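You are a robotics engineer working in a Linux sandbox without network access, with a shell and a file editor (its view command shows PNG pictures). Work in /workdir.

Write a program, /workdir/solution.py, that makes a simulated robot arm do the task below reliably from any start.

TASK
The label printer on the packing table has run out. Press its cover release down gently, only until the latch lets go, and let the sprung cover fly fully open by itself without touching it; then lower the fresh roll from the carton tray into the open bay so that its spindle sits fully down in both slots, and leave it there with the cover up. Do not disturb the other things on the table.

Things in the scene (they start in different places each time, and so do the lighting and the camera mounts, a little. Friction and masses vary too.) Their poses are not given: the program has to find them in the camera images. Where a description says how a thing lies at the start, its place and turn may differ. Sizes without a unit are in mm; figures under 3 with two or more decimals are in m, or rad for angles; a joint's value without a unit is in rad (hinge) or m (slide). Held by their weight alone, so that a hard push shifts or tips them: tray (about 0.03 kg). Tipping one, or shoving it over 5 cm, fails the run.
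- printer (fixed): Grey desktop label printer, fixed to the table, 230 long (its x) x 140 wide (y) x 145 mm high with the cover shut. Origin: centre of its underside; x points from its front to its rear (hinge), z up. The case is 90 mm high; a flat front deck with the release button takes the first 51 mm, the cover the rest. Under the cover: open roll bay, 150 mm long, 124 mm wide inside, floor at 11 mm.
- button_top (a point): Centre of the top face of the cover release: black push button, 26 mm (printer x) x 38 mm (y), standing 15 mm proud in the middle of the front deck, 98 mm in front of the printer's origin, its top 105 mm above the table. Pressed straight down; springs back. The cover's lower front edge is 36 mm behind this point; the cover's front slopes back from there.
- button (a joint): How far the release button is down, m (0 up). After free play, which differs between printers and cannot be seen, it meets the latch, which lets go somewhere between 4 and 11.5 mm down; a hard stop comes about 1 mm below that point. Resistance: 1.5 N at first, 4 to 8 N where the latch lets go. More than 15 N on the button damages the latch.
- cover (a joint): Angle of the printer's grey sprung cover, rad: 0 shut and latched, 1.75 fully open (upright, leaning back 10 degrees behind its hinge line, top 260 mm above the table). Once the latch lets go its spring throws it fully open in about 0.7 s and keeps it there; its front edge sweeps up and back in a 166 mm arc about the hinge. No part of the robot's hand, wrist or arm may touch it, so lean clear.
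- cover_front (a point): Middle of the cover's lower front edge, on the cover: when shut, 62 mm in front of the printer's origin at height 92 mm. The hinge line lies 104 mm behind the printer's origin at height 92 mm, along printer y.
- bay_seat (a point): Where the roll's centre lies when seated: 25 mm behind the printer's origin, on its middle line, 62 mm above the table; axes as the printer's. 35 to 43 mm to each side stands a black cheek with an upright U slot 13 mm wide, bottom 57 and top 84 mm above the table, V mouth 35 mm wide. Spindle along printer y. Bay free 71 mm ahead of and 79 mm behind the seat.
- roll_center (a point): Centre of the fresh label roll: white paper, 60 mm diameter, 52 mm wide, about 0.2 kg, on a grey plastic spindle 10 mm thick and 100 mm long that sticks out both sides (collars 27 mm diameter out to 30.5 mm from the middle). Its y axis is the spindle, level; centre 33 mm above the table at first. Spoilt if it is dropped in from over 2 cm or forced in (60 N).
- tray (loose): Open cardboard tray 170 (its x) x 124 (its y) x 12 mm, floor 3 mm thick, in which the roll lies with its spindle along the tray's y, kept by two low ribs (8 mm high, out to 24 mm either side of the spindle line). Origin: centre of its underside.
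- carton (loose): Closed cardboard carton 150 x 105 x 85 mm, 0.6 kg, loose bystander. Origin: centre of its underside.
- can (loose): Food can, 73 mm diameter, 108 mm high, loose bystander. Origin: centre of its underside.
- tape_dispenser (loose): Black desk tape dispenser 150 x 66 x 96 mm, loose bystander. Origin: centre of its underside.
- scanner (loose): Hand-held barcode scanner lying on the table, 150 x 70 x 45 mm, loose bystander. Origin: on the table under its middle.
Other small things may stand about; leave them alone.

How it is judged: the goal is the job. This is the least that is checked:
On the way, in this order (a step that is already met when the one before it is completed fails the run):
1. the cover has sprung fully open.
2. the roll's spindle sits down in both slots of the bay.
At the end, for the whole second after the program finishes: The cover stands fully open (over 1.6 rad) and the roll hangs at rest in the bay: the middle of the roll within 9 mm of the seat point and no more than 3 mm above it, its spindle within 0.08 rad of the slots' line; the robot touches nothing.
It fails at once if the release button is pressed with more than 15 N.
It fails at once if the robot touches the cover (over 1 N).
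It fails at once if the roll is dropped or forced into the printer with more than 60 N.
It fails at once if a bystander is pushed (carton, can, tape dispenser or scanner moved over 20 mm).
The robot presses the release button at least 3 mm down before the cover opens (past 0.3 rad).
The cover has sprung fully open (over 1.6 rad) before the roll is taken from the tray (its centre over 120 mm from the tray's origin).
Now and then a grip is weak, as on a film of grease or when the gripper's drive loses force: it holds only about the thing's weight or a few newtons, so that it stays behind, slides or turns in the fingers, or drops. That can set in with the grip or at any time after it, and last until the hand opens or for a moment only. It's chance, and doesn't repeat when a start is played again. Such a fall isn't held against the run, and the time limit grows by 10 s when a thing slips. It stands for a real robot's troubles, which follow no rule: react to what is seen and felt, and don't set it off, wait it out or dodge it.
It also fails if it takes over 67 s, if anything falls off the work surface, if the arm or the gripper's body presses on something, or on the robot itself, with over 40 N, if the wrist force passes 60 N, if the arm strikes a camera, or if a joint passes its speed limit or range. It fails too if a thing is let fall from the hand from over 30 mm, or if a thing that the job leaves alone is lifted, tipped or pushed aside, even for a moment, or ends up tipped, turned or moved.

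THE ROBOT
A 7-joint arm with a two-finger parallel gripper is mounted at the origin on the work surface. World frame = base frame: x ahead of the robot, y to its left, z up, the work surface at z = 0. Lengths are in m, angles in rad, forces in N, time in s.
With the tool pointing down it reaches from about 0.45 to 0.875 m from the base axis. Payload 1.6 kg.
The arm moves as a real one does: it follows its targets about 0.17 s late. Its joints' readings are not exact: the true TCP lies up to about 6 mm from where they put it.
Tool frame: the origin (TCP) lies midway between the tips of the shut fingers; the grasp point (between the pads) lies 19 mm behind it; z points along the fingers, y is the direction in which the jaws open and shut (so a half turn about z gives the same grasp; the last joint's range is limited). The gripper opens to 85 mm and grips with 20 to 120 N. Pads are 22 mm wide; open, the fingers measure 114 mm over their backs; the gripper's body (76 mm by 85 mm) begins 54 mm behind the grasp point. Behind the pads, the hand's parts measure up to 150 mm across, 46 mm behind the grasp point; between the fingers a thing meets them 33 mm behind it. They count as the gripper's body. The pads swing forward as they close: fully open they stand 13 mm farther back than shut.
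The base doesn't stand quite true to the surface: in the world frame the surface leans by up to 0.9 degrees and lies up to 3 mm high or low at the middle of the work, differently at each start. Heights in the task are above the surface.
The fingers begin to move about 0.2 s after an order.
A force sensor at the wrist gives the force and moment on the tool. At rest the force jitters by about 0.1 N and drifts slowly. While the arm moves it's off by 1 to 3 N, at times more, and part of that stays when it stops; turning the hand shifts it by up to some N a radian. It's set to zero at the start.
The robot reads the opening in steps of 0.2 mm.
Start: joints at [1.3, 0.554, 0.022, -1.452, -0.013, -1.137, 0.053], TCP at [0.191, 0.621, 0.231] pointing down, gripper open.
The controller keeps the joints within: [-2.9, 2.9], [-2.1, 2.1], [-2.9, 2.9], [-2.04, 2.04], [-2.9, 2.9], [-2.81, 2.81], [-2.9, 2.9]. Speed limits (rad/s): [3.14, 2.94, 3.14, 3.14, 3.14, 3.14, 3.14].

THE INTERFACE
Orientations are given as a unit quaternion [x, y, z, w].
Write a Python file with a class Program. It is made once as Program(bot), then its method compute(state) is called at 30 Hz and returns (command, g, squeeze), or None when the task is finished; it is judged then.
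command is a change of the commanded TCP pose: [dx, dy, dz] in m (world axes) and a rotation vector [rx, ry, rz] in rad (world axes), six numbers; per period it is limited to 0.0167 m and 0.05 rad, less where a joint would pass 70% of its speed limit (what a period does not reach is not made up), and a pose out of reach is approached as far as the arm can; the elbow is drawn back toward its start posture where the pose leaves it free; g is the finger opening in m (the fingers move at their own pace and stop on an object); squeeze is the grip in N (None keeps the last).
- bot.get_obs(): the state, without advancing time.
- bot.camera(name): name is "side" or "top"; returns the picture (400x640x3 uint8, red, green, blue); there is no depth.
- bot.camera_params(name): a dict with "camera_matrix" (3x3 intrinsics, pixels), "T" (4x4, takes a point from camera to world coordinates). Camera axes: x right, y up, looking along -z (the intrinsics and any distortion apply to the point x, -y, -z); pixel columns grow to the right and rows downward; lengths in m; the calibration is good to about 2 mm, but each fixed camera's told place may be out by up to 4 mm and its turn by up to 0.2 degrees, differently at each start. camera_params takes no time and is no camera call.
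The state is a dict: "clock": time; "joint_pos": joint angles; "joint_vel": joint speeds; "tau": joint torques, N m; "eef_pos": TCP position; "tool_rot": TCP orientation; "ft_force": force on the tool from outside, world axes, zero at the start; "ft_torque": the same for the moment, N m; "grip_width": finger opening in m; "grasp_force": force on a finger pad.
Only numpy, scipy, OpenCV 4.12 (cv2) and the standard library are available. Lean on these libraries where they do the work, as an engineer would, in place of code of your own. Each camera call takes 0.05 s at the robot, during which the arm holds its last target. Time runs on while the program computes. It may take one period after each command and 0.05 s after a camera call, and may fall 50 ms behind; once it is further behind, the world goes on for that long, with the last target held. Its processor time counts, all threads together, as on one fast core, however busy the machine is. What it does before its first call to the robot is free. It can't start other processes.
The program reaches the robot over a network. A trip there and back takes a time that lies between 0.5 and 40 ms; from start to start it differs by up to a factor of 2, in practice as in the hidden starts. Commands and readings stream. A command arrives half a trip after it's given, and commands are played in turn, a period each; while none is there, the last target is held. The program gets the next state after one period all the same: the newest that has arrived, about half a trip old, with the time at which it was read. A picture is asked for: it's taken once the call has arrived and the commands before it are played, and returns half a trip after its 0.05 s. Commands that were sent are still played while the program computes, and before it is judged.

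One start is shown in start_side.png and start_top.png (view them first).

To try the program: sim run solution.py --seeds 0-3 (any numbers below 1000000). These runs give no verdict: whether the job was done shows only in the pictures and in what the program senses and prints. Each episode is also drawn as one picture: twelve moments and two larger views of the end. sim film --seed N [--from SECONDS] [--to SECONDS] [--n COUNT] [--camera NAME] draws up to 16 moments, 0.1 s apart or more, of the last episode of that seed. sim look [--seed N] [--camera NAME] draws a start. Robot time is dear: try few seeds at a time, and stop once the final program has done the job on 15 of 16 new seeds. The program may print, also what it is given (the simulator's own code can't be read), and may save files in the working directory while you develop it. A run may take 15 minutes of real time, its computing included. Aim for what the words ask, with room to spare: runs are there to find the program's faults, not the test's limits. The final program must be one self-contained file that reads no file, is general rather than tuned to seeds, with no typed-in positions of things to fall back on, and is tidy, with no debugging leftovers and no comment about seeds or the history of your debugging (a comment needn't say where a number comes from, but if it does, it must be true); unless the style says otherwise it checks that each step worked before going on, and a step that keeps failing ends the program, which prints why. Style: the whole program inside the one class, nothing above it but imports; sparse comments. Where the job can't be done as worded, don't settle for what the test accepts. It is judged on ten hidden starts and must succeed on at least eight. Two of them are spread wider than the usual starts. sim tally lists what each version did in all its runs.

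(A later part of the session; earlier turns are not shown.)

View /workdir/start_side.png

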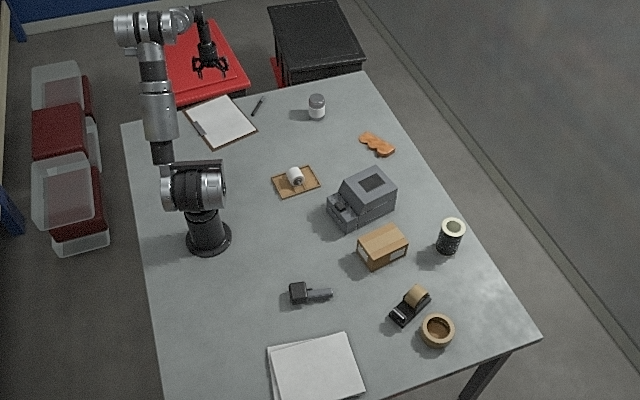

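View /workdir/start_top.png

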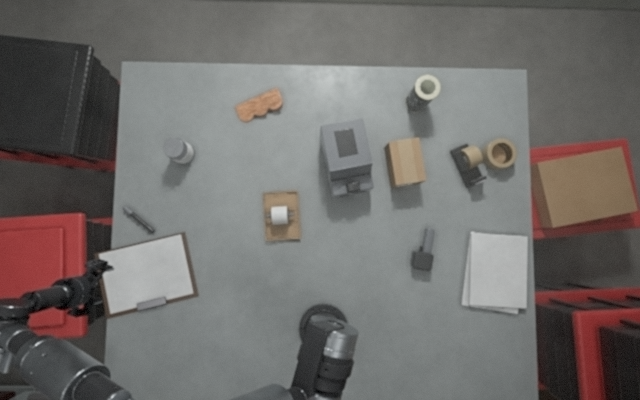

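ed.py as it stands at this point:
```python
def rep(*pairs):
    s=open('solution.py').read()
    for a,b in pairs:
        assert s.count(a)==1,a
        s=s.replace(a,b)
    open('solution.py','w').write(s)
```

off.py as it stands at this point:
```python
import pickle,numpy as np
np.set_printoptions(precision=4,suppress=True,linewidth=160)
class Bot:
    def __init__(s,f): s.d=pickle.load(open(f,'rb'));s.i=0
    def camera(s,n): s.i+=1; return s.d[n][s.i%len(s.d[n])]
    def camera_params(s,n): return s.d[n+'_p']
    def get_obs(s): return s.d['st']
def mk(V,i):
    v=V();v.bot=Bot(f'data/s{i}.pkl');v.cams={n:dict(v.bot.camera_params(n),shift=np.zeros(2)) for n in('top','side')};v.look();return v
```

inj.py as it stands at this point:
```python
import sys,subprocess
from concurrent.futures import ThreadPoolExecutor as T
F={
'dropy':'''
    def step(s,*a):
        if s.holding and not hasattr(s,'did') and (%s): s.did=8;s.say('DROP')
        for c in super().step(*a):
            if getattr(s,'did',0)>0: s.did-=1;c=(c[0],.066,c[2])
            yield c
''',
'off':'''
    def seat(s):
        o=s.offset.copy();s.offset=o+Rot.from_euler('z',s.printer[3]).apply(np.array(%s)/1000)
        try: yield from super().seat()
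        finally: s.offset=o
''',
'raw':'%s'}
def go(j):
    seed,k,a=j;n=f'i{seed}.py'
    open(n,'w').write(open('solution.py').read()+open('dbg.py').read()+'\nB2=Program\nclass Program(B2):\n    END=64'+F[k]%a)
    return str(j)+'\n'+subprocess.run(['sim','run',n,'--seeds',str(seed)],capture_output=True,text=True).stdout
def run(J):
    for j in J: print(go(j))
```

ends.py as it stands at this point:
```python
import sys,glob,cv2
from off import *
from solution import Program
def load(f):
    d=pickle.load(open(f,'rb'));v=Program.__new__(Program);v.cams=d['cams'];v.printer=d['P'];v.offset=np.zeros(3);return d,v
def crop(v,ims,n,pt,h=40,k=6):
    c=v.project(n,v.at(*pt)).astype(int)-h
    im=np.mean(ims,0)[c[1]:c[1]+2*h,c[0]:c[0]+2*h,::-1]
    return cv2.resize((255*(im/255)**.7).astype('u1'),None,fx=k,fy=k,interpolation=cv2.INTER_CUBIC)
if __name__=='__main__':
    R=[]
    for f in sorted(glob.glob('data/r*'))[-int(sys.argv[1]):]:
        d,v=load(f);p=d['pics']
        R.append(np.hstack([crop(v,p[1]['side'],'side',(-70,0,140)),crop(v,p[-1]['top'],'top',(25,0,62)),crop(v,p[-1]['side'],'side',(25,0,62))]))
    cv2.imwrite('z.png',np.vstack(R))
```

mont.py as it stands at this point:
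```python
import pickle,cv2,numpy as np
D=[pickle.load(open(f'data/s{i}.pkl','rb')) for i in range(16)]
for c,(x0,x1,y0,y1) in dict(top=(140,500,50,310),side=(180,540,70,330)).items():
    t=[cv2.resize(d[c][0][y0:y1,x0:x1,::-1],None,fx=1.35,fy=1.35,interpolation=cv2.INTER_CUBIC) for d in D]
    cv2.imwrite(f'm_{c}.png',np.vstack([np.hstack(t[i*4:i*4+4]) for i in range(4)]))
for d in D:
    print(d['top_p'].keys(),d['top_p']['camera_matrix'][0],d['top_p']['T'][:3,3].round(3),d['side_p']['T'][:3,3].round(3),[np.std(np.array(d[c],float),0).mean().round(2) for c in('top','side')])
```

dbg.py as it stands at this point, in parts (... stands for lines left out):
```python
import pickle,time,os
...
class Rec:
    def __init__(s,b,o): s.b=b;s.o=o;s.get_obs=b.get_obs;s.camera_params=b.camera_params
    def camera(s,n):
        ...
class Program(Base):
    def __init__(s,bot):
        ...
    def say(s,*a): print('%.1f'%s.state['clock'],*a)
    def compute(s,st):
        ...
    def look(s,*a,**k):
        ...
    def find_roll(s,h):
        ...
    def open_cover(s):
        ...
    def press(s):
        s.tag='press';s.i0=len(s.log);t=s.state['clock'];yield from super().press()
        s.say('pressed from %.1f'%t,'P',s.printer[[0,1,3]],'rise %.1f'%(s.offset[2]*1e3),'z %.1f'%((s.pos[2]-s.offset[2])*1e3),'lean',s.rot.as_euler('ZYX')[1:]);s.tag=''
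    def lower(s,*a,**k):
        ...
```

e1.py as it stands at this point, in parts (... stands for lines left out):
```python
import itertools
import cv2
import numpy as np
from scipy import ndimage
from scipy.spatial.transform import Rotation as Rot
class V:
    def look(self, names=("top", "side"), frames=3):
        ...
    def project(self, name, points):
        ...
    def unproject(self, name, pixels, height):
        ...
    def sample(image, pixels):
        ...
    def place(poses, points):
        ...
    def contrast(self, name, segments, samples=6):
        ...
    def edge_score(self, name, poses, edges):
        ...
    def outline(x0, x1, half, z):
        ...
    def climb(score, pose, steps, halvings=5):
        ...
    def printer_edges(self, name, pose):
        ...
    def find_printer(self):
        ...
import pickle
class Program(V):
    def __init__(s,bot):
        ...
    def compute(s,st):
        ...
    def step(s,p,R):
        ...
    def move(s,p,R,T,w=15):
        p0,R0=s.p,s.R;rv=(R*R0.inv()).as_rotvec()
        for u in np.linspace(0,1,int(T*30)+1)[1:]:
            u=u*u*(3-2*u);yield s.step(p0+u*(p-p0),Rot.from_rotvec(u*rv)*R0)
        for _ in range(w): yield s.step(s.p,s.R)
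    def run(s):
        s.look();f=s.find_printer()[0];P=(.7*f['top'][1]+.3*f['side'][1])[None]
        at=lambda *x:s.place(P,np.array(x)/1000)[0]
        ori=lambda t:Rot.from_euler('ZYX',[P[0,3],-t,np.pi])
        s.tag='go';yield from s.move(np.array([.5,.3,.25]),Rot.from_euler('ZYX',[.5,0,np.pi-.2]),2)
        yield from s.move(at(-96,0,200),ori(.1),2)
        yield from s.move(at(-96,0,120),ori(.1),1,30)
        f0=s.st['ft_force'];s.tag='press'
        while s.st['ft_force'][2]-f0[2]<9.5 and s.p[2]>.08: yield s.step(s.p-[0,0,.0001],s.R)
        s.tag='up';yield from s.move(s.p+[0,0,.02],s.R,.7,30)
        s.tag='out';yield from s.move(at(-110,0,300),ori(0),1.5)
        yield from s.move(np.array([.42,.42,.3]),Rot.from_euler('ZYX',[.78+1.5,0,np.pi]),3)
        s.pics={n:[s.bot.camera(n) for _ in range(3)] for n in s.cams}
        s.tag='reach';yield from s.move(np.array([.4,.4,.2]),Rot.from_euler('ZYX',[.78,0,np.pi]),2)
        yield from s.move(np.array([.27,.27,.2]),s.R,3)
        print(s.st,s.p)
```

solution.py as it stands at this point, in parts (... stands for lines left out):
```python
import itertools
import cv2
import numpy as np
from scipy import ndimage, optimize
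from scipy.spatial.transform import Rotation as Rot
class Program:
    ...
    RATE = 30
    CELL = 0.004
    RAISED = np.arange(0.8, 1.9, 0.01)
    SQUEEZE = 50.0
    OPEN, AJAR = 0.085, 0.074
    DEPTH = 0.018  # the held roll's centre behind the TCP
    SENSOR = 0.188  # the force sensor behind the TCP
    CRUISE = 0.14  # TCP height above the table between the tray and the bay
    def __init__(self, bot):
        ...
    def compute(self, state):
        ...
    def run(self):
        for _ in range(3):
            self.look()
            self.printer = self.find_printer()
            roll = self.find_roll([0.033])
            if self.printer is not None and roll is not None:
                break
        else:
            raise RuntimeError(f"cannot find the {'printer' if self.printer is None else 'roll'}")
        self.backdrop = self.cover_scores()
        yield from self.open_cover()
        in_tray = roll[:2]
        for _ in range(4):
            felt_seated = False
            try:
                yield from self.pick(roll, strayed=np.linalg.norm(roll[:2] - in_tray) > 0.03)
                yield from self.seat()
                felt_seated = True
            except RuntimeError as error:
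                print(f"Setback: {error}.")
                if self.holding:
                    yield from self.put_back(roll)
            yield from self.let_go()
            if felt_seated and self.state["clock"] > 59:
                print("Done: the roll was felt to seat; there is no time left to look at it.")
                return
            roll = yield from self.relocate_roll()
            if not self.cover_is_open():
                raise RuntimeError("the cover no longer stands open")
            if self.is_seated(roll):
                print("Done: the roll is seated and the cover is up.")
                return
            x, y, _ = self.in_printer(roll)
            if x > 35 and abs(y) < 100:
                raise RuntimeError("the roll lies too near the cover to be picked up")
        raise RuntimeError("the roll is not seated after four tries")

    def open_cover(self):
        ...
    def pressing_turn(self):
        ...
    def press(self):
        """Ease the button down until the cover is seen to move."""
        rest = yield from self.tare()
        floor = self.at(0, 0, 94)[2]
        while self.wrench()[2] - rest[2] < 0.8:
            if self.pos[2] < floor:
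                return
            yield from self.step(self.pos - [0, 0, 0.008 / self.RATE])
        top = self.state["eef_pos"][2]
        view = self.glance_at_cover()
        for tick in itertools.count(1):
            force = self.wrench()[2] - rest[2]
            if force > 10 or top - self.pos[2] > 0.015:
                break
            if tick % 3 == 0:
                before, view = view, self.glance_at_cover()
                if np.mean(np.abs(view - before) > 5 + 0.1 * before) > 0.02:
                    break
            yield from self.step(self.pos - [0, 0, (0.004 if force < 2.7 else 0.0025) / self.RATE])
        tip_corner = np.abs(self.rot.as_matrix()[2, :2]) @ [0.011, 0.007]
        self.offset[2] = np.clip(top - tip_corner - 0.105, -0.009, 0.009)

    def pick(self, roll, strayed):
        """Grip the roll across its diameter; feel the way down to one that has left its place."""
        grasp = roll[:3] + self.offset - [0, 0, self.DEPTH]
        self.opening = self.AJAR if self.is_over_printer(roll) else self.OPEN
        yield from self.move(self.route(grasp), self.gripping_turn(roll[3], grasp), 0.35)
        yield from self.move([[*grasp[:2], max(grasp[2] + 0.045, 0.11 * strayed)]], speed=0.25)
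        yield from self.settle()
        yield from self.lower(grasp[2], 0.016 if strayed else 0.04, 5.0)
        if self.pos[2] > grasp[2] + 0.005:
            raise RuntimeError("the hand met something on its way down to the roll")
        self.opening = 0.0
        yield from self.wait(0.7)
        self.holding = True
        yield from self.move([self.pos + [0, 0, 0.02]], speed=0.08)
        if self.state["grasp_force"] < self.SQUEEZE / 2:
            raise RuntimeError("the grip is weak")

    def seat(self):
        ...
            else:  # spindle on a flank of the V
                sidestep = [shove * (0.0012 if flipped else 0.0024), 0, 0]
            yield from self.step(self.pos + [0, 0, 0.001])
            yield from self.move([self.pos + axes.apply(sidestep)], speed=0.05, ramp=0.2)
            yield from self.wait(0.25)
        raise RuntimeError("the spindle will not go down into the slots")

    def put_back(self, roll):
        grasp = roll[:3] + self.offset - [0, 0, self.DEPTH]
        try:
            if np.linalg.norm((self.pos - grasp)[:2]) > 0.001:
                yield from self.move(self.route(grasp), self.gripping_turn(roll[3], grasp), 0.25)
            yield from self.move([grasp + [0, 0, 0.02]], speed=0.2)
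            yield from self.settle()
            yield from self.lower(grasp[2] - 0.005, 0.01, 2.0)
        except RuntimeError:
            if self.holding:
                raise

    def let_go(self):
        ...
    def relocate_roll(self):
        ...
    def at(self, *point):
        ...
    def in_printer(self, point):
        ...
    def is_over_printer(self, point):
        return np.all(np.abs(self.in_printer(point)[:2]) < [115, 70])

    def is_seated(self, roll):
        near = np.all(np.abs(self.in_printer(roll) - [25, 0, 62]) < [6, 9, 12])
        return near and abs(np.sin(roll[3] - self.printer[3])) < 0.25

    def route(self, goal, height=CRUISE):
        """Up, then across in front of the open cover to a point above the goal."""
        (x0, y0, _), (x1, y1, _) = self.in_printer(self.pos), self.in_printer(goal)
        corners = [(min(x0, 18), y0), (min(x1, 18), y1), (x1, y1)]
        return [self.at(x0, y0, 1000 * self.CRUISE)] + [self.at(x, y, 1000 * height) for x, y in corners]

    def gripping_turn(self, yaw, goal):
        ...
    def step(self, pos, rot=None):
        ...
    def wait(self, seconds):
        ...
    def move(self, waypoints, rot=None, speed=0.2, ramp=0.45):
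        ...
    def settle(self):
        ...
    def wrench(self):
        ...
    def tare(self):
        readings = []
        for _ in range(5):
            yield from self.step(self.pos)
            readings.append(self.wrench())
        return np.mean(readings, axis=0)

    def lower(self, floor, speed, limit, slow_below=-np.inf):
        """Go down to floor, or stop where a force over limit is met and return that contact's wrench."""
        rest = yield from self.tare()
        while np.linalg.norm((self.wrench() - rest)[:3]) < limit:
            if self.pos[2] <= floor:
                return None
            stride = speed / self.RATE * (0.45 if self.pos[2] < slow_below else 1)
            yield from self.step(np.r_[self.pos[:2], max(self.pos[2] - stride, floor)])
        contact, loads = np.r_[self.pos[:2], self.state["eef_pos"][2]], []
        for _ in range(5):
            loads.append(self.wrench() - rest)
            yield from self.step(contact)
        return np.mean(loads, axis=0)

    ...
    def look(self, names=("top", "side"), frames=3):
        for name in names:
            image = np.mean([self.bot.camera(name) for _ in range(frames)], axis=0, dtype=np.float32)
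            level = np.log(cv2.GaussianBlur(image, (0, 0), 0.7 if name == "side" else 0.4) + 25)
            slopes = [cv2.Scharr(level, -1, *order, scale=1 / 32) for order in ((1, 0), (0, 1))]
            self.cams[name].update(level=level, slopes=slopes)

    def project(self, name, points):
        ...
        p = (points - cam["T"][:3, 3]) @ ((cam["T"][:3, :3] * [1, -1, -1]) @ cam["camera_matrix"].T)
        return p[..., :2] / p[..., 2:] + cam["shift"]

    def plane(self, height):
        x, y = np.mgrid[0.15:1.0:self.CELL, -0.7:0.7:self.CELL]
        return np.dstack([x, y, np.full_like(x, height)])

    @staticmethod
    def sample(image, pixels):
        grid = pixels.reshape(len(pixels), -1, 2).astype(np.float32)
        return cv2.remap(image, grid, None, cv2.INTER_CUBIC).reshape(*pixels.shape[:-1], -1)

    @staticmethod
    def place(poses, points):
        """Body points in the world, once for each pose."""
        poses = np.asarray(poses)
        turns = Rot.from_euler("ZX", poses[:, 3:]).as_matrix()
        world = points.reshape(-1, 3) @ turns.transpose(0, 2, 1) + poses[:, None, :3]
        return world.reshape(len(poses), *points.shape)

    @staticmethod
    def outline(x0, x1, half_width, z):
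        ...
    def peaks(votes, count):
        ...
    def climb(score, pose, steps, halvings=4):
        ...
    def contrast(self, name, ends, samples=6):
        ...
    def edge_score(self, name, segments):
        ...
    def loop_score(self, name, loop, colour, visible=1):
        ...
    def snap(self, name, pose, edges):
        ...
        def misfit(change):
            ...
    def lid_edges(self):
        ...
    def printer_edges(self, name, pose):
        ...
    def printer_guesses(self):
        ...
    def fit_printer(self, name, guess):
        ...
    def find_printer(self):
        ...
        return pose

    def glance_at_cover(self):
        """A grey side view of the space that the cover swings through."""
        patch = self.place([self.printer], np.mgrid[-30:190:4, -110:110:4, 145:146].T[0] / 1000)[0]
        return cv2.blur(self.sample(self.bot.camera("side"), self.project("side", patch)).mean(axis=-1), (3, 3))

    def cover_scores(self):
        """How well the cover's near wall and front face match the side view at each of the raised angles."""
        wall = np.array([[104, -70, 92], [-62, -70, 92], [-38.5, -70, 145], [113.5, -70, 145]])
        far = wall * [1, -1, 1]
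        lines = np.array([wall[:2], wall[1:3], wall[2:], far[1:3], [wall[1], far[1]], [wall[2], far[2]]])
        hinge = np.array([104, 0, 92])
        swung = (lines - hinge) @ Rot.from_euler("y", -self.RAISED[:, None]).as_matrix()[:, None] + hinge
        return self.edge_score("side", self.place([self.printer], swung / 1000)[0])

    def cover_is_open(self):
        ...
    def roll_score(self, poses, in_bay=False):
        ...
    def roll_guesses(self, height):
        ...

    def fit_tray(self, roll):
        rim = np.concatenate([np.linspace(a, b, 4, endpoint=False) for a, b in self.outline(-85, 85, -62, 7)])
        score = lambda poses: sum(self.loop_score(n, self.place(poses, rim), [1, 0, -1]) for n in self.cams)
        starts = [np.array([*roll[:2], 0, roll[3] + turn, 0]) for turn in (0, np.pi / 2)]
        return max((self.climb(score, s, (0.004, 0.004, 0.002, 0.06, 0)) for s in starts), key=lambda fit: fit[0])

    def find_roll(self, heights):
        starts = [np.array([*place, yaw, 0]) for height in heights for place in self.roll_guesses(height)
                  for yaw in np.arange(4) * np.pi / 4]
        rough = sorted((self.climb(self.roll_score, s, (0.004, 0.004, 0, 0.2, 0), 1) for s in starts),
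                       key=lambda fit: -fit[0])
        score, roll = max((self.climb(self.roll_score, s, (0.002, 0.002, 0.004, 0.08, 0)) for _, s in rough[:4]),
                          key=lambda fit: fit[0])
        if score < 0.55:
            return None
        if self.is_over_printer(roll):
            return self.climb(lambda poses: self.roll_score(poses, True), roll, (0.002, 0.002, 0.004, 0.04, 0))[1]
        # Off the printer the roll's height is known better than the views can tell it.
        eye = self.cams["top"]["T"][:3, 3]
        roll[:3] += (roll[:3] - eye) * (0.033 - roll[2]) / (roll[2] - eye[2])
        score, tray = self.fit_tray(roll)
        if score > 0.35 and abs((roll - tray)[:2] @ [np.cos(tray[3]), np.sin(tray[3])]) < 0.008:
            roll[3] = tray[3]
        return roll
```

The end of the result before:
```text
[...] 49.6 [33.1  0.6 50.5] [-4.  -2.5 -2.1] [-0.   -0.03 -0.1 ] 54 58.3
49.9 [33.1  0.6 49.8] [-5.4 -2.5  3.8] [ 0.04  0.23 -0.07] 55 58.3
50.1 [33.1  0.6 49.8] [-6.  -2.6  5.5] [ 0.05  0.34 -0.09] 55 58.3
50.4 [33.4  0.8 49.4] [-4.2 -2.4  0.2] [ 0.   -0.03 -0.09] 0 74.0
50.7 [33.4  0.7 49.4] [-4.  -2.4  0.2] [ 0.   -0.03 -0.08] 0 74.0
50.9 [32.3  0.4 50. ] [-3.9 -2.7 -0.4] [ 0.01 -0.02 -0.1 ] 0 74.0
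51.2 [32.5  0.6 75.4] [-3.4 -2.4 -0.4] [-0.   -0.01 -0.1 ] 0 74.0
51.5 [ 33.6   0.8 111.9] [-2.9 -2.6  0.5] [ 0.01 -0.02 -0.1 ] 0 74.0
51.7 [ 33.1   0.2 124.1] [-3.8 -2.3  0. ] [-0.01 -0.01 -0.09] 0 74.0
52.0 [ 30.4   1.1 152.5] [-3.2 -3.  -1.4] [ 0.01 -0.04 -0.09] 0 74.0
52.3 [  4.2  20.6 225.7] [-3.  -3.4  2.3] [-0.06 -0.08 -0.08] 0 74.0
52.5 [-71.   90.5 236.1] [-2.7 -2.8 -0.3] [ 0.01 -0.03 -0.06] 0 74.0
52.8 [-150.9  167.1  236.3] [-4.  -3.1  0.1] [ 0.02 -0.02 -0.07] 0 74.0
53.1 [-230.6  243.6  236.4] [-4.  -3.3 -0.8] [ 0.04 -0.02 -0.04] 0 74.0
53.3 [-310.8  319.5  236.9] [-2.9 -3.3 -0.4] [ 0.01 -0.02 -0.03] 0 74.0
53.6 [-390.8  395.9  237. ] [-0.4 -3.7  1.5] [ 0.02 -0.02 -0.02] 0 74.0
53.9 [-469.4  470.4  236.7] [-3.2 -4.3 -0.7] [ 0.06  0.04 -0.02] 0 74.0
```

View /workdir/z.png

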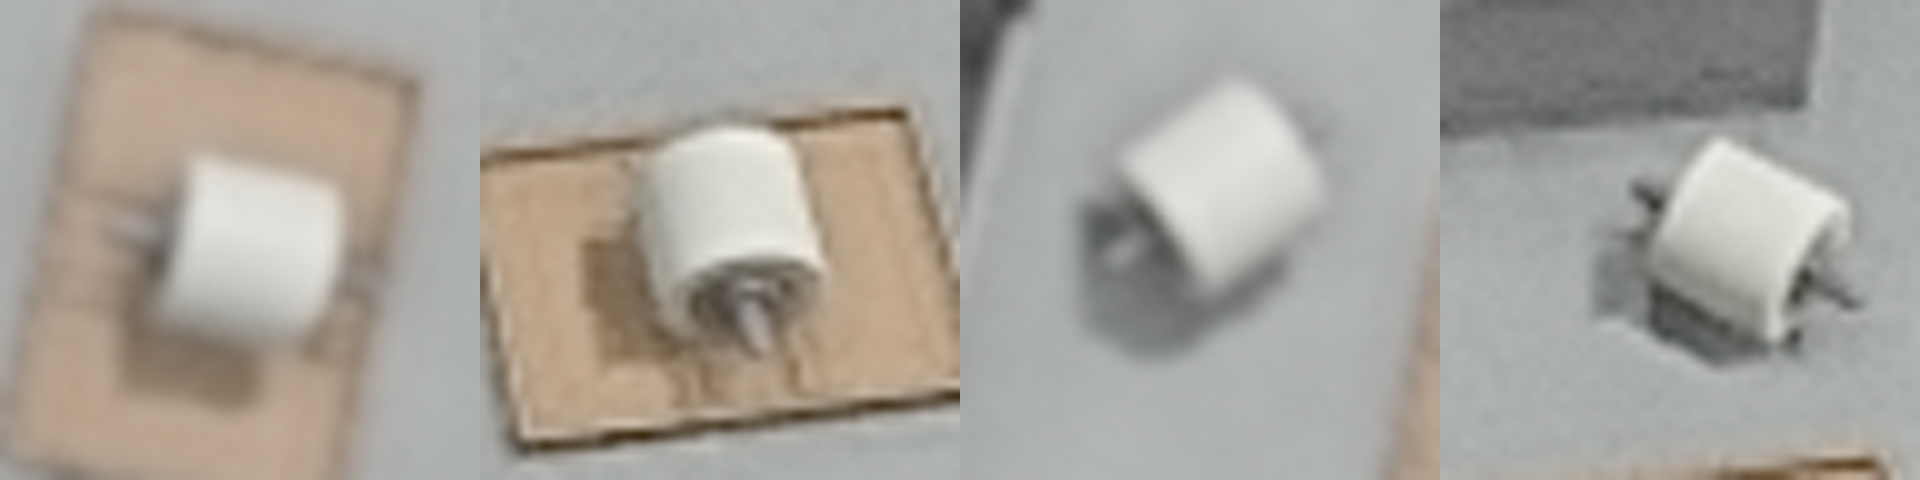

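```bash
cd /workdir; python3 - <<'E'
from ed import rep
s=open('solution.py').read()
cut=lambda a,b=None:s[s.index(a):s.index(b) if b else None]
rep((cut("        shove = 0\n","    def put_back"),'''        rest = yield from self.tare()
        shove = twist = 0
        for _ in range(12):
            load = yield from self.lower(seat[2] - 0.012, 0.009, 2.0, rest, slow_below=seat[2] + 0.006)
            if load is None:
                raise RuntimeError("the spindle found no slots")
            (fx, fy, fz), (mx, _, mz) = axes.inv().apply(load.reshape(2, 3))
            height = self.pos[2] - seat[2]
            last_shove, shove = shove, np.sign(fx) * (abs(fx) > (0.35 if height > 0.004 else 1.0) * fz)
            last_twist, twist = twist, np.sign(mz) * (abs(mz) > 0.035)
            flipped = shove * last_shove < 0
            dx = dy = turn = 0
            if abs(fy) > 0.8 * max(abs(fx), fz):  # rubbing along a cheek
                dy, shove = 0.003 * np.sign(fy), 0
            elif abs(mz) > 0.04 * abs(fx) + 0.05 or (flipped and twist * last_twist > 0):  # spindle askew
                turn, shove = 0.055 * twist, 0
            elif height < 0.016 and not shove:
                return
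            elif height > 0.034 or not shove or (height > 0.016 and flipped):  # paper or collar on a cheek
                cheek = np.sign(mx - (self.SENSOR - self.DEPTH) * fy)
                dy, shove = -cheek * (0.009 if height > 0.034 else 0.005), 0
            else:  # spindle on a flank of the V
                dx = shove * (0.0012 if flipped else 0.0024)
            yield from self.step(self.pos + [0, 0, 0.0025])
            aside = self.pos + axes.apply([dx, dy, 0])
            yield from self.move([aside], Rot.from_euler("z", turn) * self.rot, 0.05, ramp=0.2)
            yield from self.wait(0.25)
        raise RuntimeError("the spindle will not go down into the slots")

'''),
("def lower(self, floor, speed, limit, slow_below","def lower(self, floor, speed, limit, rest, slow_below"),
('''wrench."""
        rest = yield from self.tare()
''','''wrench."""
'''),
("        yield from self.lower(grasp[2], 0.016 if strayed else 0.04, 5.0)","        rest = yield from self.tare()\n        yield from self.lower(grasp[2], 0.016 if strayed else 0.035, 5.0, rest)"),
("            yield from self.lower(grasp[2] - 0.005, 0.01, 2.0)","            rest = yield from self.tare()\n            yield from self.lower(grasp[2] - 0.005, 0.01, 2.0, rest)"),
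('''            x, y, _ = self.in_printer(roll)
            if x > 35 and abs(y) < 100:
''','''            if self.is_by_cover(roll):
'''),
('''    def route(self''','''    def is_by_cover(self, roll):
        """Whether a hand that grips the roll would reach into the open cover."""
        hand = [self.in_printer(p) for p in self.place([roll], self.outline(-75, 75, 22, 0)[:, 0])[0]]
        return any(106 < x < 200 and abs(y) < 76 for x, y, _ in hand)

    def route(self'''),
("self.cams[name].update(level=level, slopes=slopes)","self.cams[name].update(level=level, slopes=slopes)\n            self.cams[name].setdefault(\"first\", level)"),
(cut("    def find_roll"),'''    def is_newly_white(self, roll):
        cam = self.cams["top"]
        crown = self.project("top", self.place([roll], self.outline(-12, 12, 12, 27)))
        return np.mean(self.sample(cam["level"], crown) - self.sample(cam["first"], crown)) > 0.08

    def find_roll(self, heights):
        """The best match that lies in the tray, or somewhere that was not so white at first."""
        fits = []
        for place in (place for height in heights for place in self.roll_guesses(height)):
            starts = [np.array([*place, yaw, 0]) for yaw in np.arange(4) * np.pi / 4]
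            fits += [self.climb(self.roll_score, start, (0.004, 0.004, 0, 0.2, 0), 1) for start in starts]
        ranked = lambda found: sorted(found, key=lambda fit: -fit[0])
        fits = [self.climb(self.roll_score, start, (0.002, 0.002, 0.004, 0.08, 0)) for _, start in ranked(fits)[:7]]
        for roll in (roll for score, roll in ranked(fits) if score > 0.4):
            if self.is_over_printer(roll):
                _, roll = self.climb(lambda poses: self.roll_score(poses, True), roll, (0.002, 0.002, 0.004, 0.04, 0))
            else:
                # Off the printer the roll's height is known better than the views can tell it.
                eye = self.cams["top"]["T"][:3, 3]
                roll[:3] += (roll[:3] - eye) * (0.033 - roll[2]) / (roll[2] - eye[2])
                score, tray = self.fit_tray(roll)
                if score > 0.25 and abs((roll - tray)[:2] @ [np.cos(tray[3]), np.sin(tray[3])]) < 0.01:
                    return np.r_[roll[:3], tray[3:]]
            if self.is_newly_white(roll):
                return roll
        return None
'''),
('''            roll = self.find_roll([0.033])
            if self.printer is not None and roll is not None:
''','''            roll = None if self.printer is None else self.find_roll([0.033])
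            if roll is not None:
'''))
E
cat > t4.py <<'E'
from off import *
from solution import Program
import glob
for i in range(16):
    v=Program(Bot(f'data/s{i}.pkl'));v.look();v.printer=v.find_printer();r=v.find_roll([.033]);print(i,r,v.roll_score(r[None]),round(v.fit_tray(r)[0],2))
E
python3 t4.py; python3 - <<'E'
from inj import *
skew='''
    def pick(s,roll,strayed):
        yield from super().pick(roll+[0,0,0,%s,0],strayed)
'''
turn='''
    def gripping_turn(s,yaw,g):
        return super().gripping_turn(yaw+(%s if s.holding else 0),g)
'''
run([(20,'off','[0,7,0]'),(22,'raw',turn%.15),(25,'raw',skew%-.2),(26,'off','[3,-7,0]'),(24,'dropy','abs(s.in_printer(s.pos)[1])<75')])
E
```

```text
0 [ 0.5169 -0.1619  0.033   0.6575  0.    ] [0.8618] 0.57
1 [ 0.5431 -0.2098  0.033   2.8687  0.    ] [0.8285] 0.52
2 [ 0.5281 -0.2984  0.033   2.8437  0.    ] [0.8058] 0.52
3 [ 0.5722 -0.3527  0.033  -0.0825  0.    ] [1.0208] 0.53
4 [ 0.6149 -0.2735  0.033   2.8562  0.    ] [0.9916] 0.51
5 [ 0.4241  0.3617  0.033  -0.3146  0.    ] [0.6895] 0.49
6 [ 0.5777  0.4012  0.033  -0.0521  0.    ] [0.8419] 0.49
7 [ 0.4759 -0.315   0.033   2.8612  0.    ] [0.9639] 0.5
8 [0.5432 0.3281 0.033  0.2979 0.    ] [1.0262] 0.47
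9 [0.4328 0.2232 0.033  0.6004 0.    ] [0.9056] 0.47
10 [ 0.5452 -0.2063  0.033   0.3525  0.    ] [0.9301] 0.49
11 [0.4542 0.2202 0.033  2.9062 0.    ] [0.9649] 0.47
12 [ 0.6046 -0.3231  0.033  -0.115   0.    ] [0.8776] 0.54
13 [ 0.622  -0.2953  0.033   2.4287  0.    ] [0.9199] 0.52
14 [0.5272 0.2624 0.033  0.2979 0.    ] [1.1151] 0.48
15 [ 0.4417  0.2024  0.033  -0.3775  0.    ] [1.101] 0.44
(20, 'off', '[0,7,0]')
seed 20: ran (34.93 s, 1.31 s of it while the program computed)
  peaks (forces smoothed over 0.04 s; joint_speed as a share of its limit): {'wrist_N': 6.63, 'joint_speed': 0.43}
  printed:
    0.0 roll [ 17.5 293.8  33. ] yaw 0.12 tilt 0.00 score [1.05]
    9.0 pressed from 4.6 P [0.541 0.026 0.017] rise 2.5 z 99.5 lean [0.    3.142]
    10.5 open; button peak 6.5
    23.7 touch (19.5) [-0.  -0.  26.1] [ 1.15 -0.3   4.06  0.1  -0.21 -0.04]
    28.2 touch (24.3) [-0.  -5.   2.5] [-1.11  0.49  5.65  0.07  0.2  -0.02]
    32.8 roll [24.8  0.4 65. ] yaw 0.01 tilt 0.00 score [1.237]
    Done: the roll is seated and the cover is up.
    data/r7861457705.pkl qmax [1.3  0.84 0.6  2.01 0.48 1.14 1.95] grip [53.7 58.3] [54.  58.3]
seed 20 drawn, picture: /workdir/pics/film_35_20.png
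1 run

(22, 'raw', '\n    def gripping_turn(s,yaw,g):\n        return super().gripping_turn(yaw+(0.15 if s.holding else 0),g)\n')
seed 22: ran (40.0 s, 1.52 s of it while the program computed)
  peaks (forces smoothed over 0.04 s; joint_speed as a share of its limit): {'wrist_N': 15.23, 'joint_speed': 0.21}
  printed:
    0.0 roll [-65.5 209.3  33. ] yaw -0.24 tilt 0.00 score [0.831]
    12.4 pressed from 6.2 P [0.574 0.007 0.089] rise -0.5 z 97.9 lean [-0.1    3.142]
    14.0 open; button peak 7.3
    27.0 touch (22.6) [ 0.  -0.  23.5] [-1.49  0.33  6.32 -0.01  0.29 -0.19]
    28.6 touch (27.6) [ 0.  -0.  20.1] [-0.25  0.51  5.    0.25  0.06 -0.23]
    30.1 touch (29.1) [ 0.  -0.  17.5] [ 2.12  0.35  2.76  0.17 -0.39 -0.07]
    32.2 touch (30.6) [2.4 0.  8.5] [ 0.28  0.53  3.9  -0.01 -0.04 -0.09]
    33.5 touch (32.8) [2.4 0.  8.2] [-1.13 -0.41  4.92 -0.28  0.23 -0.04]
    38.0 roll [26.2 -0.2 64.5] yaw 0.00 tilt 0.00 score [1.018]
    Done: the roll is seated and the cover is up.
    data/r7906887493.pkl qmax [1.3  0.71 0.47 2.01 0.38 1.14 1.76] grip [16.5 57.9] [54.6 59.3]
seed 22 drawn, picture: /workdir/pics/film_36_22.png
1 run

(25, 'raw', '\n    def pick(s,roll,strayed):\n        yield from super().pick(roll+[0,0,0,-0.2,0],strayed)\n')
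seed 25: ran (65.35 s, 2.02 s of it while the program computed)
  peaks (forces smoothed over 0.04 s; joint_speed as a share of its limit): {'wrist_N': 18.94, 'joint_speed': 0.7}
  printed:
    0.0 roll [-186.1 -263.7   33. ] yaw -0.20 tilt 0.00 score [0.65]
    12.0 pressed from 6.6 P [ 0.562 -0.149 -0.076] rise 1.7 z 99.5 lean [-0.12   3.142]
    13.5 open; button peak 7.2
    27.6 touch (22.4) [-0.   0.  16.4] [ 0.29  0.75  6.06  0.13 -0.04 -0.16]
    29.0 touch (28.1) [-0.   0.  13.9] [-0.59  1.91  7.23  0.31  0.07 -0.2 ]
    30.5 touch (29.6) [-0.   0.  11.7] [ 0.44  1.15  5.38  0.18 -0.09 -0.17]
    32.2 touch (31.0) [-0.   0.   6.7] [ 2.6   0.12  0.62  0.04 -0.48 -0.09]
    33.5 touch (32.8) [2.4 0.  5.7] [-2.34 -0.05  0.63 -0.03  0.38 -0.1 ]
    34.6 touch (34.1) [2.4 0.  7.5] [-3.23 -0.37  0.63 -0.06  0.53  0.11]
    35.4 touch (35.1) [-0.   0.   9.9] [ 2.49  0.46  0.58  0.05 -0.44  0.12]
    36.8 touch (35.9) [-0.  0.  8.] [ 2.61  0.18  0.88  0.03 -0.47 -0.09]
    38.2 touch (37.3) [2.4 0.  5.9] [-2.2  -0.26  0.49 -0.07  0.37 -0.11]
    39.2 touch (38.7) [2.4 0.  7.7] [-2.63 -0.13  0.58  0.04  0.4   0.08]
    40.0 touch (39.8) [-0.   0.  10.1] [ 2.47 -0.12  0.65 -0.07 -0.43  0.12]
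    41.5 touch (40.6) [-0.   0.   7.8] [ 2.57 -0.    0.66 -0.   -0.45 -0.09]
    Setback: the spindle will not go down into the slots.
    47.7 touch (45.5) [-211.1 -263.7  -27.2] [ 0.08  0.76  6.31  0.15 -0.02  0.  ]
    56.1 roll [-183.4 -265.7   33. ] yaw -0.22 tilt 0.00 score [0.574]
    56.8 roll [-183.4 -265.7   33. ] yaw -0.21 tilt 0.00 score [0.574]
    data/r8000139048.pkl qmax [1.8  1.24 1.57 2.04 1.19 1.45 2.9 ] grip [46.7 61. ] [53.3 61.3]
seed 25 drawn, picture: /workdir/pics/film_37_25.png
1 run

(26, 'off', '[3,-7,0]')
seed 26: ran (22.07 s, 0.48 s of it while the program computed)
  peaks (forces smoothed over 0.04 s; joint_speed as a share of its limit): {'wrist_N': 1.49, 'joint_speed': 0.4}
  printed:
    0.0 roll [101.1 344.5  33. ] yaw -0.57 tilt 0.00 score [1.139]
    6.9 pressed from 4.8 P [ 0.52  -0.08   0.139] rise -1.9 z 107.2 lean [-0.16  -2.742]
    Setback: the cover has not opened.
    12.5 pressed from 10.6 P [ 0.52  -0.08   0.139] rise -1.9 z 107.2 lean [-0.16  -2.742]
    Setback: the cover has not opened.
    18.1 pressed from 16.1 P [ 0.52  -0.08   0.139] rise -2.7 z 107.2 lean [-0.16  -2.742]
    Setback: the cover has not opened.
    Stopped: the cover does not open.
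    data/r8031470000.pkl qmax [1.3  0.56 0.65 1.99 0.78 1.14 1.26] grip [0 0] [0 0]
seed 26 drawn, picture: /workdir/pics/film_38_26.png
1 run

(24, 'dropy', 'abs(s.in_printer(s.pos)[1])<75')
seed 24: ran (26.22 s, 1.72 s of it while the program computed)
  peaks (forces smoothed over 0.04 s; joint_speed as a share of its limit): {'wrist_N': 10.4, 'joint_speed': 0.38}
  printed:
    0.0 roll [  36.4 -257.2   33. ] yaw -0.58 tilt 0.00 score [0.866]
    10.3 pressed from 4.5 P [ 0.557 -0.079  0.   ] rise 0.9 z 97.9 lean [-0.06   3.142]
    11.8 open; button peak 7.6
    18.7 DROP
    Setback: the roll is not in the hand.
    22.9 roll [63.6  3.7 45. ] yaw 0.05 tilt 0.00 score [1.067]
    23.7 roll [63.6  3.2 45. ] yaw 0.05 tilt 0.00 score [1.05]
    Stopped: the roll lies too near the cover to be picked up.
    data/r8069065719.pkl qmax [1.3  0.86 0.5  2.   0.38 1.14 1.76] grip [ 0.  46.6] [53.9 66. ]
seed 24 drawn, picture: /workdir/pics/film_39_24.png
1 run
```

```bash
cd /workdir; python3 - <<'E'
from ed import rep
s=open('solution.py').read()
cut=lambda a,b=None:s[s.index(a):s.index(b) if b else None]
if 'def changed' not in s:
  rep((cut("        view = self.glance_at_cover()\n","        tip_corner"),'''        view = self.glance_at_cover()
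        for tick in itertools.count(1):
            force = self.wrench()[2] - rest[2]
            if force > 10 or top - self.pos[2] > 0.015:
                break
            if tick % 3 == 0:
                before, view = view, self.glance_at_cover()
                if self.changed(before, view) > 0.03:  # hold still: a freed cover keeps moving
                    yield from self.wait(0.07)
                    view = self.glance_at_cover()
                    if self.changed(before, view) > 0.12:
                        break
            yield from self.step(self.pos - [0, 0, (0.004 if force < 2.7 else 0.0025) / self.RATE])
'''),
('''    def cover_scores(self):''','''    @staticmethod
    def changed(before, after):
        return np.mean(np.abs(after - before) > 6 + 0.1 * before)

    def cover_scores(self):'''),
('''        corners = [(min(x0, 18), y0), (min(x1, 18), y1), (x1, y1)]
''','''        corners = [(min(x0, 18), y0), (min(x1, 18), y1), (x1, y1)]
        if min(y0, y1) < -100 and max(y0, y1) > 100:  # a straight line would pass too near the base
            corners.insert(1, (0, 0))
'''),
('''        shove = twist = 0
''','''        shove = twist = last_turn = 0
'''),
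('''                turn, shove = 0.055 * twist, 0
''','''                turn = last_turn = twist * (0.025 if twist * last_turn < 0 else 0.05)
                dx, shove = 0.0012 * shove * flipped, 0
'''))
  s=open('dbg.py').read()
  s=s.replace("s.tag='press';","s.ch=[];s.tag='press';").replace("s.rot.as_euler('ZYX')[1:]);","s.rot.as_euler('ZYX')[1:],'chg',np.array([s.ch[0] if s.ch else 0,max([0]+s.ch[1:-3])]),np.array(s.ch[-3:]));")
  s+='''    def changed(s,a,b):
        r=Base.changed(a,b);s.ch.append(r);s.log[-1]['gl']=(a,b);return r
'''
  open('dbg.py','w').write(s)
from inj import *
skew='''
    def pick(s,roll,strayed):
        yield from super().pick(roll+[0,0,0,%s,0],strayed)
'''
run([(26,'off','[3,-7,0]'),(25,'raw',skew%-.2),(27,'dropy','s.pos[2]>.03')])
E
```

```text
(26, 'off', '[3,-7,0]')
seed 26: ran (36.67 s, 2.08 s of it while the program computed)
  peaks (forces smoothed over 0.04 s; joint_speed as a share of its limit): {'wrist_N': 10.24, 'joint_speed': 0.4}
  printed:
    0.0 roll [101.1 344.5  33. ] yaw -0.57 tilt 0.00 score [1.139]
    11.1 pressed from 6.0 P [ 0.52  -0.08   0.139] rise -2.6 z 103.2 lean [-0.16  -2.742] chg [0.015 0.008] [0.003 0.31  0.448]
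    12.7 open; button peak 6.6
    29.8 touch (22.4) [ 0.  -0.   2.1] [-0.91  1.    5.88  0.12  0.15 -0.02]
    34.6 roll [24.3 -3.5 67. ] yaw 0.02 tilt 0.00 score [1.062]
    Done: the roll is seated and the cover is up.
    data/r8304863293.pkl qmax [1.3  0.81 0.65 1.99 0.78 1.14 1.97] grip [52.3 58.3] [54.1 58.3]
seed 26 drawn, picture: /workdir/pics/film_40_26.png
1 run

(25, 'raw', '\n    def pick(s,roll,strayed):\n        yield from super().pick(roll+[0,0,0,-0.2,0],strayed)\n')
seed 25: ran (65.35 s, 2.43 s of it while the program computed)
  peaks (forces smoothed over 0.04 s; joint_speed as a share of its limit): {'wrist_N': 19.14, 'joint_speed': 0.45}
  printed:
    0.0 roll [-186.1 -263.7   33. ] yaw -0.20 tilt 0.00 score [0.65]
    11.7 pressed from 6.1 P [ 0.562 -0.149 -0.076] rise 1.7 z 99.4 lean [-0.12   3.142] chg [0. 0.] [0.    0.305 0.459]
    13.2 open; button peak 7.4
    27.2 touch (22.1) [-0.   0.  16.4] [ 0.45  0.75  6.34  0.13 -0.05 -0.16]
    28.7 touch (27.8) [-0.   0.  14.2] [-0.34  0.94  6.34  0.15  0.05 -0.19]
    30.1 touch (29.2) [-0.   0.  12.1] [ 0.08  0.73  6.51  0.12 -0.03 -0.19]
    31.6 touch (30.7) [-0.   0.   9.1] [ 2.39  0.56  1.26  0.1  -0.44 -0.09]
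    32.8 touch (32.2) [2.4 0.  9.5] [-2.32  0.2   1.74 -0.04  0.38 -0.1 ]
    36.5 touch (33.4) [ 1.2 -0.  -3.1] [-1.1   0.41  4.61  0.09  0.18  0.01]
    41.4 roll [22.  -0.9 74.5] yaw -1.52 tilt 0.00 score [0.951]
    42.2 roll [22.  -0.9 74. ] yaw -1.53 tilt 0.00 score [0.954]
    49.7 touch (47.2) [-3.  -0.9 29.3] [-0.33  2.46  5.46  0.18  0.13 -0.04]
    Setback: the hand met something on its way down to the roll.
    53.7 roll [22.  -0.9 74. ] yaw -1.53 tilt 0.00 score [0.951]
    54.5 roll [21.8 -0.9 74. ] yaw -1.51 tilt 0.00 score [0.945]
    62.0 touch (59.5) [-3.2 -0.9 29.3] [-0.67  2.73  5.62  0.41  0.17 -0.06]
    Setback: the hand met something on its way down to the roll.
    data/r8416649070.pkl qmax [1.3  0.72 0.52 2.01 0.43 1.14 2.02] grip [46.6 61. ] [52.1 61.3]
seed 25 drawn, picture: /workdir/pics/film_41_25.png
1 run

(27, 'dropy', 's.pos[2]>.03')
seed 27: ran (50.38 s, 2.6 s of it while the program computed)
  peaks (forces smoothed over 0.04 s; joint_speed as a share of its limit): {'wrist_N': 13.07, 'joint_speed': 0.41}
  printed:
    0.0 roll [  32.7 -258.3   33. ] yaw -0.46 tilt 0.00 score [0.932]
    10.0 pressed from 6.0 P [ 0.572 -0.071 -0.11 ] rise 3.0 z 102.0 lean [-0.1    3.142] chg [0.001 0.001] [0.001 0.45  0.429]
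    11.5 open; button peak 6.6
    16.7 DROP
    Setback: the grip is weak.
    18.3 touch (17.8) [   7.7 -258.3   -8.4] [-0.68  0.54  3.56  0.14  0.16  0.  ]
    23.7 roll [  36.1 -259.4   33. ] yaw -0.46 tilt 0.00 score [0.945]
    24.6 roll [  36.2 -259.7   33. ] yaw -0.47 tilt 0.00 score [0.935]
    43.6 touch (36.3) [-0.  -0.   1.7] [-1.13  0.34  5.71  0.07  0.19 -0.01]
    48.3 roll [25.9 -0.3 66.5] yaw -0.00 tilt 0.00 score [1.041]
    Done: the roll is seated and the cover is up.
    data/r8497792376.pkl qmax [1.3  0.85 0.51 2.   0.38 1.14 1.69] grip [ 0.  53.8] [54.1 66. ]
seed 27 drawn, picture: /workdir/pics/film_42_27.png
1 run
```

```bash
cd /workdir; cat > a7.py <<'E'
from ends import *
class B:
    def __init__(s,p):s.p=p;s.i=0
    def camera(s,n):s.i+=1;return s.p[n][s.i%len(s.p[n])]
for f in sorted(glob.glob('data/r*')):
    d,v=load(f);v.bot=B(d['pics'][0]);v.look();ks=[k for k,p in enumerate(d['pics']) if k and 'top' in p]
    for k in sorted(set(ks[:1]+ks[-1:])):
        v.bot=B(d['pics'][k]);v.look(frames=2);o=[]
        for t in(0,1.57):
            s,r=v.climb(lambda p:v.roll_score(p,True),np.r_[v.at(25,0,62),v.printer[3]+t,0],(.002,.002,.004,.04,0));o+=[round(s,2),v.in_printer(r).round(1),round(r[3]-v.printer[3],2),v.is_newly_white(r)]
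        r=v.find_roll([.033,.065,.105]);print(f[5:],k,*o,'|',v.in_printer(r).round(),v.is_seated(r))
    if '8416649070' in f: cv2.imwrite('z.png',np.hstack([crop(v,d['pics'][ks[0]][n],n,(25,0,62),30,8) for n in('top','side')]))
E
python3 a7.py
```

View /workdir/z.png

```text
r6442604595.pkl 2 1.27 [24.3  0.6 66. ] -0.01 True 1.0 [21.3  0.8 69. ] 1.61 True | [24.  1. 66.] True
r6448405839.pkl 2 1.19 [24.7 -3.1 64. ] -0.01 True 0.79 [25.2 -2.3 55.5] 1.58 True | [25. -3. 64.] True
r6449203553.pkl 2 1.32 [25.   0.  65.5] 0.01 True 1.13 [22.4  0.  76. ] 1.66 True | [25.  0. 65.] True
r6542497486.pkl 2 1.33 [26.   0.  63.5] -0.02 True 0.94 [27.3  1.1 56. ] 1.54 True | [26. -0. 64.] True
r6543095121.pkl 2 1.31 [23.9  1.2 63.5] 0.01 True 0.91 [24.3  2.4 54. ] 1.56 True | [24.  1. 64.] True
r6544148291.pkl 2 1.17 [25.5 -0.8 62. ] -0.03 True 0.99 [26.7 -1.3 74.5] 1.56 True | [26. -1. 62.] True
r6550183936.pkl 2 1.3 [25.   3.6 65.5] 0.02 True 1.0 [23.1  3.4 64.5] 1.57 True | [25.  4. 66.] True
r6587914739.pkl 2 1.22 [24.7  0.5 63.5] 0.02 True 0.99 [20.2  1.2 75.5] 1.55 True | [25.  0. 64.] True
r6588029024.pkl 2 1.31 [25.4 -3.5 66.5] -0.01 True 1.15 [21.3 -3.  79. ] 1.58 True | [25. -4. 66.] True
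r6588181035.pkl 2 1.28 [24.5  0.1 65.5] 0.01 True 1.1 [21.7  0.7 77.5] 1.64 True | [24.  0. 66.] True
r6594188723.pkl 2 1.23 [26.3 -1.6 65.5] -0.03 True 0.85 [28. -0. 53.] 1.5 True | [26. -2. 66.] True
r7136109680.pkl 2 1.28 [25.  -2.1 65.5] -0.02 True 0.9 [27.8 -0.8 55. ] 1.51 True | [25. -2. 66.] True
r7206776243.pkl 2 0.19 [29.9 -7.5 62.5] -0.13 False 0.3 [33.2 -3.5 77. ] 1.52 False | [-126.  232.   33.] False
r7206776243.pkl 4 1.23 [26.2 -0.1 64. ] 0.01 True 0.94 [20.7  0.1 73. ] 1.56 True | [26. -0. 64.] True
r7327968194.pkl 2 1.28 [27.5  3.  67.5] 0.0 True 1.05 [24.3  3.  72.5] 1.61 True | [27.  3. 68.] True
r7767247628.pkl 2 0.07 [13.5  8.9 75. ] -0.04 False 0.2 [23.9 -4.1 53. ] 1.54 False | [  75. -151.   33.] False
r7767247628.pkl 4 1.28 [28.2 -0.6 67. ] -0.02 True 1.13 [24.2  0.3 78.5] 1.61 True | [28. -1. 67.] True
r7861457705.pkl 2 1.38 [24.8  0.5 65. ] 0.01 True 1.18 [20.   0.8 74.5] 1.62 True | [25.  0. 65.] True
r7906887493.pkl 2 1.22 [26.  -0.3 65. ] -0.0 True 0.97 [21.  -0.1 73.5] 1.54 True | [26. -0. 64.] True
r8000139048.pkl 2 0.08 [27.   2.9 51.5] -0.02 False 0.25 [39.6  2.1 66. ] 1.55 False | [-183. -266.   33.] False
r8000139048.pkl 3 0.09 [35.8  3.6 47. ] -0.18 False 0.26 [42.1  2.6 65. ] 1.54 False | [-183. -266.   33.] False
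r8069065719.pkl 2 0.22 [31.7 -6.8 69.5] -0.2 True 0.43 [21. -4. 78.] 1.85 True | [64.  4. 45.] False
r8069065719.pkl 3 0.21 [31.5 -6.  68.5] -0.21 True 0.42 [21. -4. 78.] 1.85 True | [64.  3. 45.] False
r8304863293.pkl 2 1.27 [24.5 -3.5 66.5] 0.01 True 1.01 [21.  -3.2 74. ] 1.54 True | [24. -4. 67.] True
r8416649070.pkl 2 1.17 [25.8 -1.2 65.5] -0.01 True 1.01 [22.  -0.7 74.5] 1.62 True | [22. -1. 75.] False
r8416649070.pkl 5 1.18 [25.8 -1.2 65.5] -0.01 True 1.01 [22.  -0.7 74. ] 1.63 True | [22. -1. 74.] False
r8497792376.pkl 2 0.26 [17.4  4.9 82. ] 0.06 False 0.39 [18.5  1.8 45.5] 1.48 False | [  36. -259.   33.] False
r8497792376.pkl 4 1.23 [25.8 -0.4 66.5] 0.01 True 0.98 [22.2 -0.1 77. ] 1.59 True | [26. -0. 66.] True
```

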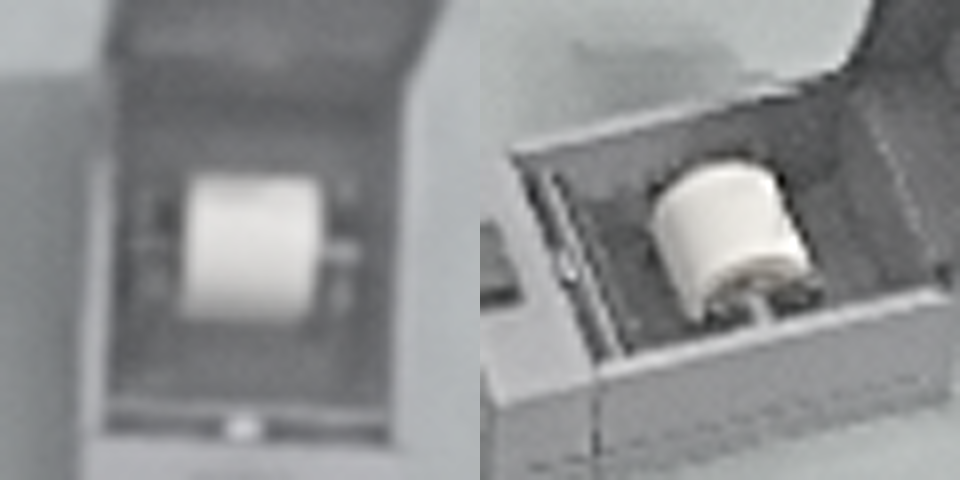

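```bash
cd /workdir; python3 - <<'E'
from ed import rep
rep(('''                _, roll = self.climb(lambda poses: self.roll_score(poses, True), roll, (0.002, 0.002, 0.004, 0.04, 0))
''','''                in_bay = lambda poses: self.roll_score(poses, in_bay=True)
                _, roll = ranked(self.climb(in_bay, roll + [0, 0, 0, turn, 0], (0.002, 0.002, 0.004, 0.04, 0))
                                 for turn in (0, np.pi / 2))[0]
'''),("[6, 9, 12])","[6, 8, 10])"),("self.printer[3])) < 0.25","self.printer[3])) < 0.12"))
from inj import *
run([(28,'raw','''
    def is_seated(s,r):
        return super().is_seated(r) and s.state['clock']>45
'''),(29,'raw','''
    def run(s):
        s.opening=0
        for r in(.50,.48,.46,.44):
            s.printer=np.array([r*np.cos(1.),r*np.sin(1.),0,1.,0]);rot=s.pressing_turn()
            yield from s.move([s.at(-99,0,220)],rot,.4)
            yield from s.move([s.at(-99,0,95)],rot,.2)
            yield from s.wait(.7)
            s.say(r,rot.as_euler('ZYX')[1:],(s.state['eef_pos']-s.pos)*1e3,(Rot.from_quat(s.state['tool_rot'])*rot.inv()).as_rotvec(),s.state['joint_pos'])
''')])
E
python3 a7.py | awk -F'|' '{print $2}' | tr '\n' ';'
```

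```text
(28, 'raw', "\n    def is_seated(s,r):\n        return super().is_seated(r) and s.state['clock']>45\n")
seed 28: ran (63.47 s, 1.85 s of it while the program computed)
  peaks (forces smoothed over 0.04 s; joint_speed as a share of its limit): {'wrist_N': 13.59, 'joint_speed': 0.37}
  printed:
    0.0 roll [  88.7 -292.7   33. ] yaw 1.03 tilt 0.00 score [0.767]
    12.8 pressed from 5.6 P [ 0.614  0.05  -0.277] rise 4.7 z 96.1 lean [-0.24   3.142] chg [0. 0.] [0.    0.424 0.455]
    14.3 open; button peak 7.8
    29.0 touch (23.6) [-0.  -0.  14.8] [ 2.03  0.36  2.94  0.09 -0.32 -0.07]
    32.4 touch (29.5) [ 2.4 -0.   0.5] [ 1.8   0.16  0.91  0.03 -0.3  -0.06]
    34.1 touch (33.0) [ 4.8 -0.  -0.1] [-1.17 -0.44  3.39  0.05  0.22  0.04]
    38.6 roll [28.6  4.4 65.5] yaw -0.01 tilt 0.00 score [1.136]
    39.6 roll [28.6  4.4 65.5] yaw -0.01 tilt 0.00 score [1.145]
    56.2 touch (51.3) [-0.  -0.  18.9] [ 1.33 -0.05  2.62  0.07 -0.25 -0.05]
    58.2 touch (56.8) [ 2.4 -0.  11.7] [ 2.26  0.07  0.6   0.03 -0.38 -0.08]
    60.5 touch (58.8) [ 4.8 -0.   3.6] [-1.14  0.24  5.14 -0.03  0.2  -0.02]
    Done: the roll was felt to seat; there is no time left to look at it.
    data/r8640895471.pkl qmax [1.3  0.85 0.54 1.99 0.26 1.14 2.16] grip [51.  58.1] [54.9 58.3]
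seed 28 drawn, picture: /workdir/pics/film_43_28.png
1 run

(29, 'raw', "\n    def run(s):\n        s.opening=0\n        for r in(.50,.48,.46,.44):\n            s.printer=np.array([r*np.cos(1.),r*np.sin(1.),0,1.,0]);rot=s.pressing_turn()\n            yield from s.move([s.at(-99,0,220)],rot,.4)\n            yield from s.move([s.at(-99,0,95)],rot,.2)\n            yield from s.wait(.7)\n            s.say(r,rot.as_euler('ZYX')[1:],(s.state['eef_pos']-s.pos)*1e3,(Rot.from_quat(s.state['tool_rot'])*rot.inv()).as_rotvec(),s.state['joint_pos'])\n")
seed 29: ran (11.58 s)
  peaks (forces smoothed over 0.04 s; joint_speed as a share of its limit): {'wrist_N': 1.43, 'joint_speed': 0.65}
  printed:
    2.9 0.5 [ 0.04  -2.742] [0.106 0.074 0.314] [ 0.001 -0.    -0.   ] [ 1.049  0.551 -0.385 -2.035  0.746 -0.914 -0.855]
    5.3 0.48 [ 0.04  -2.742] [0.123 0.147 0.381] [ 0.001 -0.    -0.   ] [ 1.227  0.643 -0.656 -2.035  0.905 -1.018 -1.023]
    7.8 0.46 [ 0.04  -2.742] [0.669 0.935 0.835] [ 0.003 -0.001  0.001] [ 1.406  0.851 -0.999 -2.036  1.119 -1.24  -1.245]
    10.2 0.44 [ 0.04  -2.742] [ 4.844  3.296 10.682] [-0.003  0.007  0.   ] [ 1.467  1.318 -1.469 -2.036  1.356 -1.775 -1.528]
    data/r8660514415.pkl qmax [1.58 1.32 1.47 2.04 1.36 1.78 1.53] grip [0 0] [0 0]
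seed 29 drawn, picture: /workdir/pics/film_44_29.png
1 run

 [24.  1. 66.] True; [25. -3. 64.] True; [25.  0. 65.] True; [26. -0. 64.] True; [24.  1. 64.] True; [26. -1. 62.] True; [25.  4. 66.] True; [25.  0. 64.] True; [25. -4. 66.] True; [24.  0. 66.] True; [26. -2. 66.] True; [25. -2. 66.] True; [-126.  232.   33.] False; [26. -0. 64.] True; [27.  3. 68.] True; [  75. -151.   33.] False; [28. -1. 67.] True; [25.  0. 65.] True; [26. -0. 64.] True; [-183. -266.   33.] False; [-183. -266.   33.] False; [64.  4. 45.] False; [64.  3. 45.] False; [24. -4. 67.] True; [26. -1. 66.] True; [26. -1. 66.] True; [  36. -259.   33.] False; [26. -0. 66.] True; [29.  4. 66.] True; [29.  4. 66.] True;
Traceback (most recent call last):
  File "/workdir/a7.py", line 6, in <module>
    d,v=load(f);v.bot=B(d['pics'][0]);v.look();ks=[k for k,p in enumerate(d['pics']) if k and 'top' in p]
                        ~~~~~~~~~^^^
IndexError: list index out of range
```

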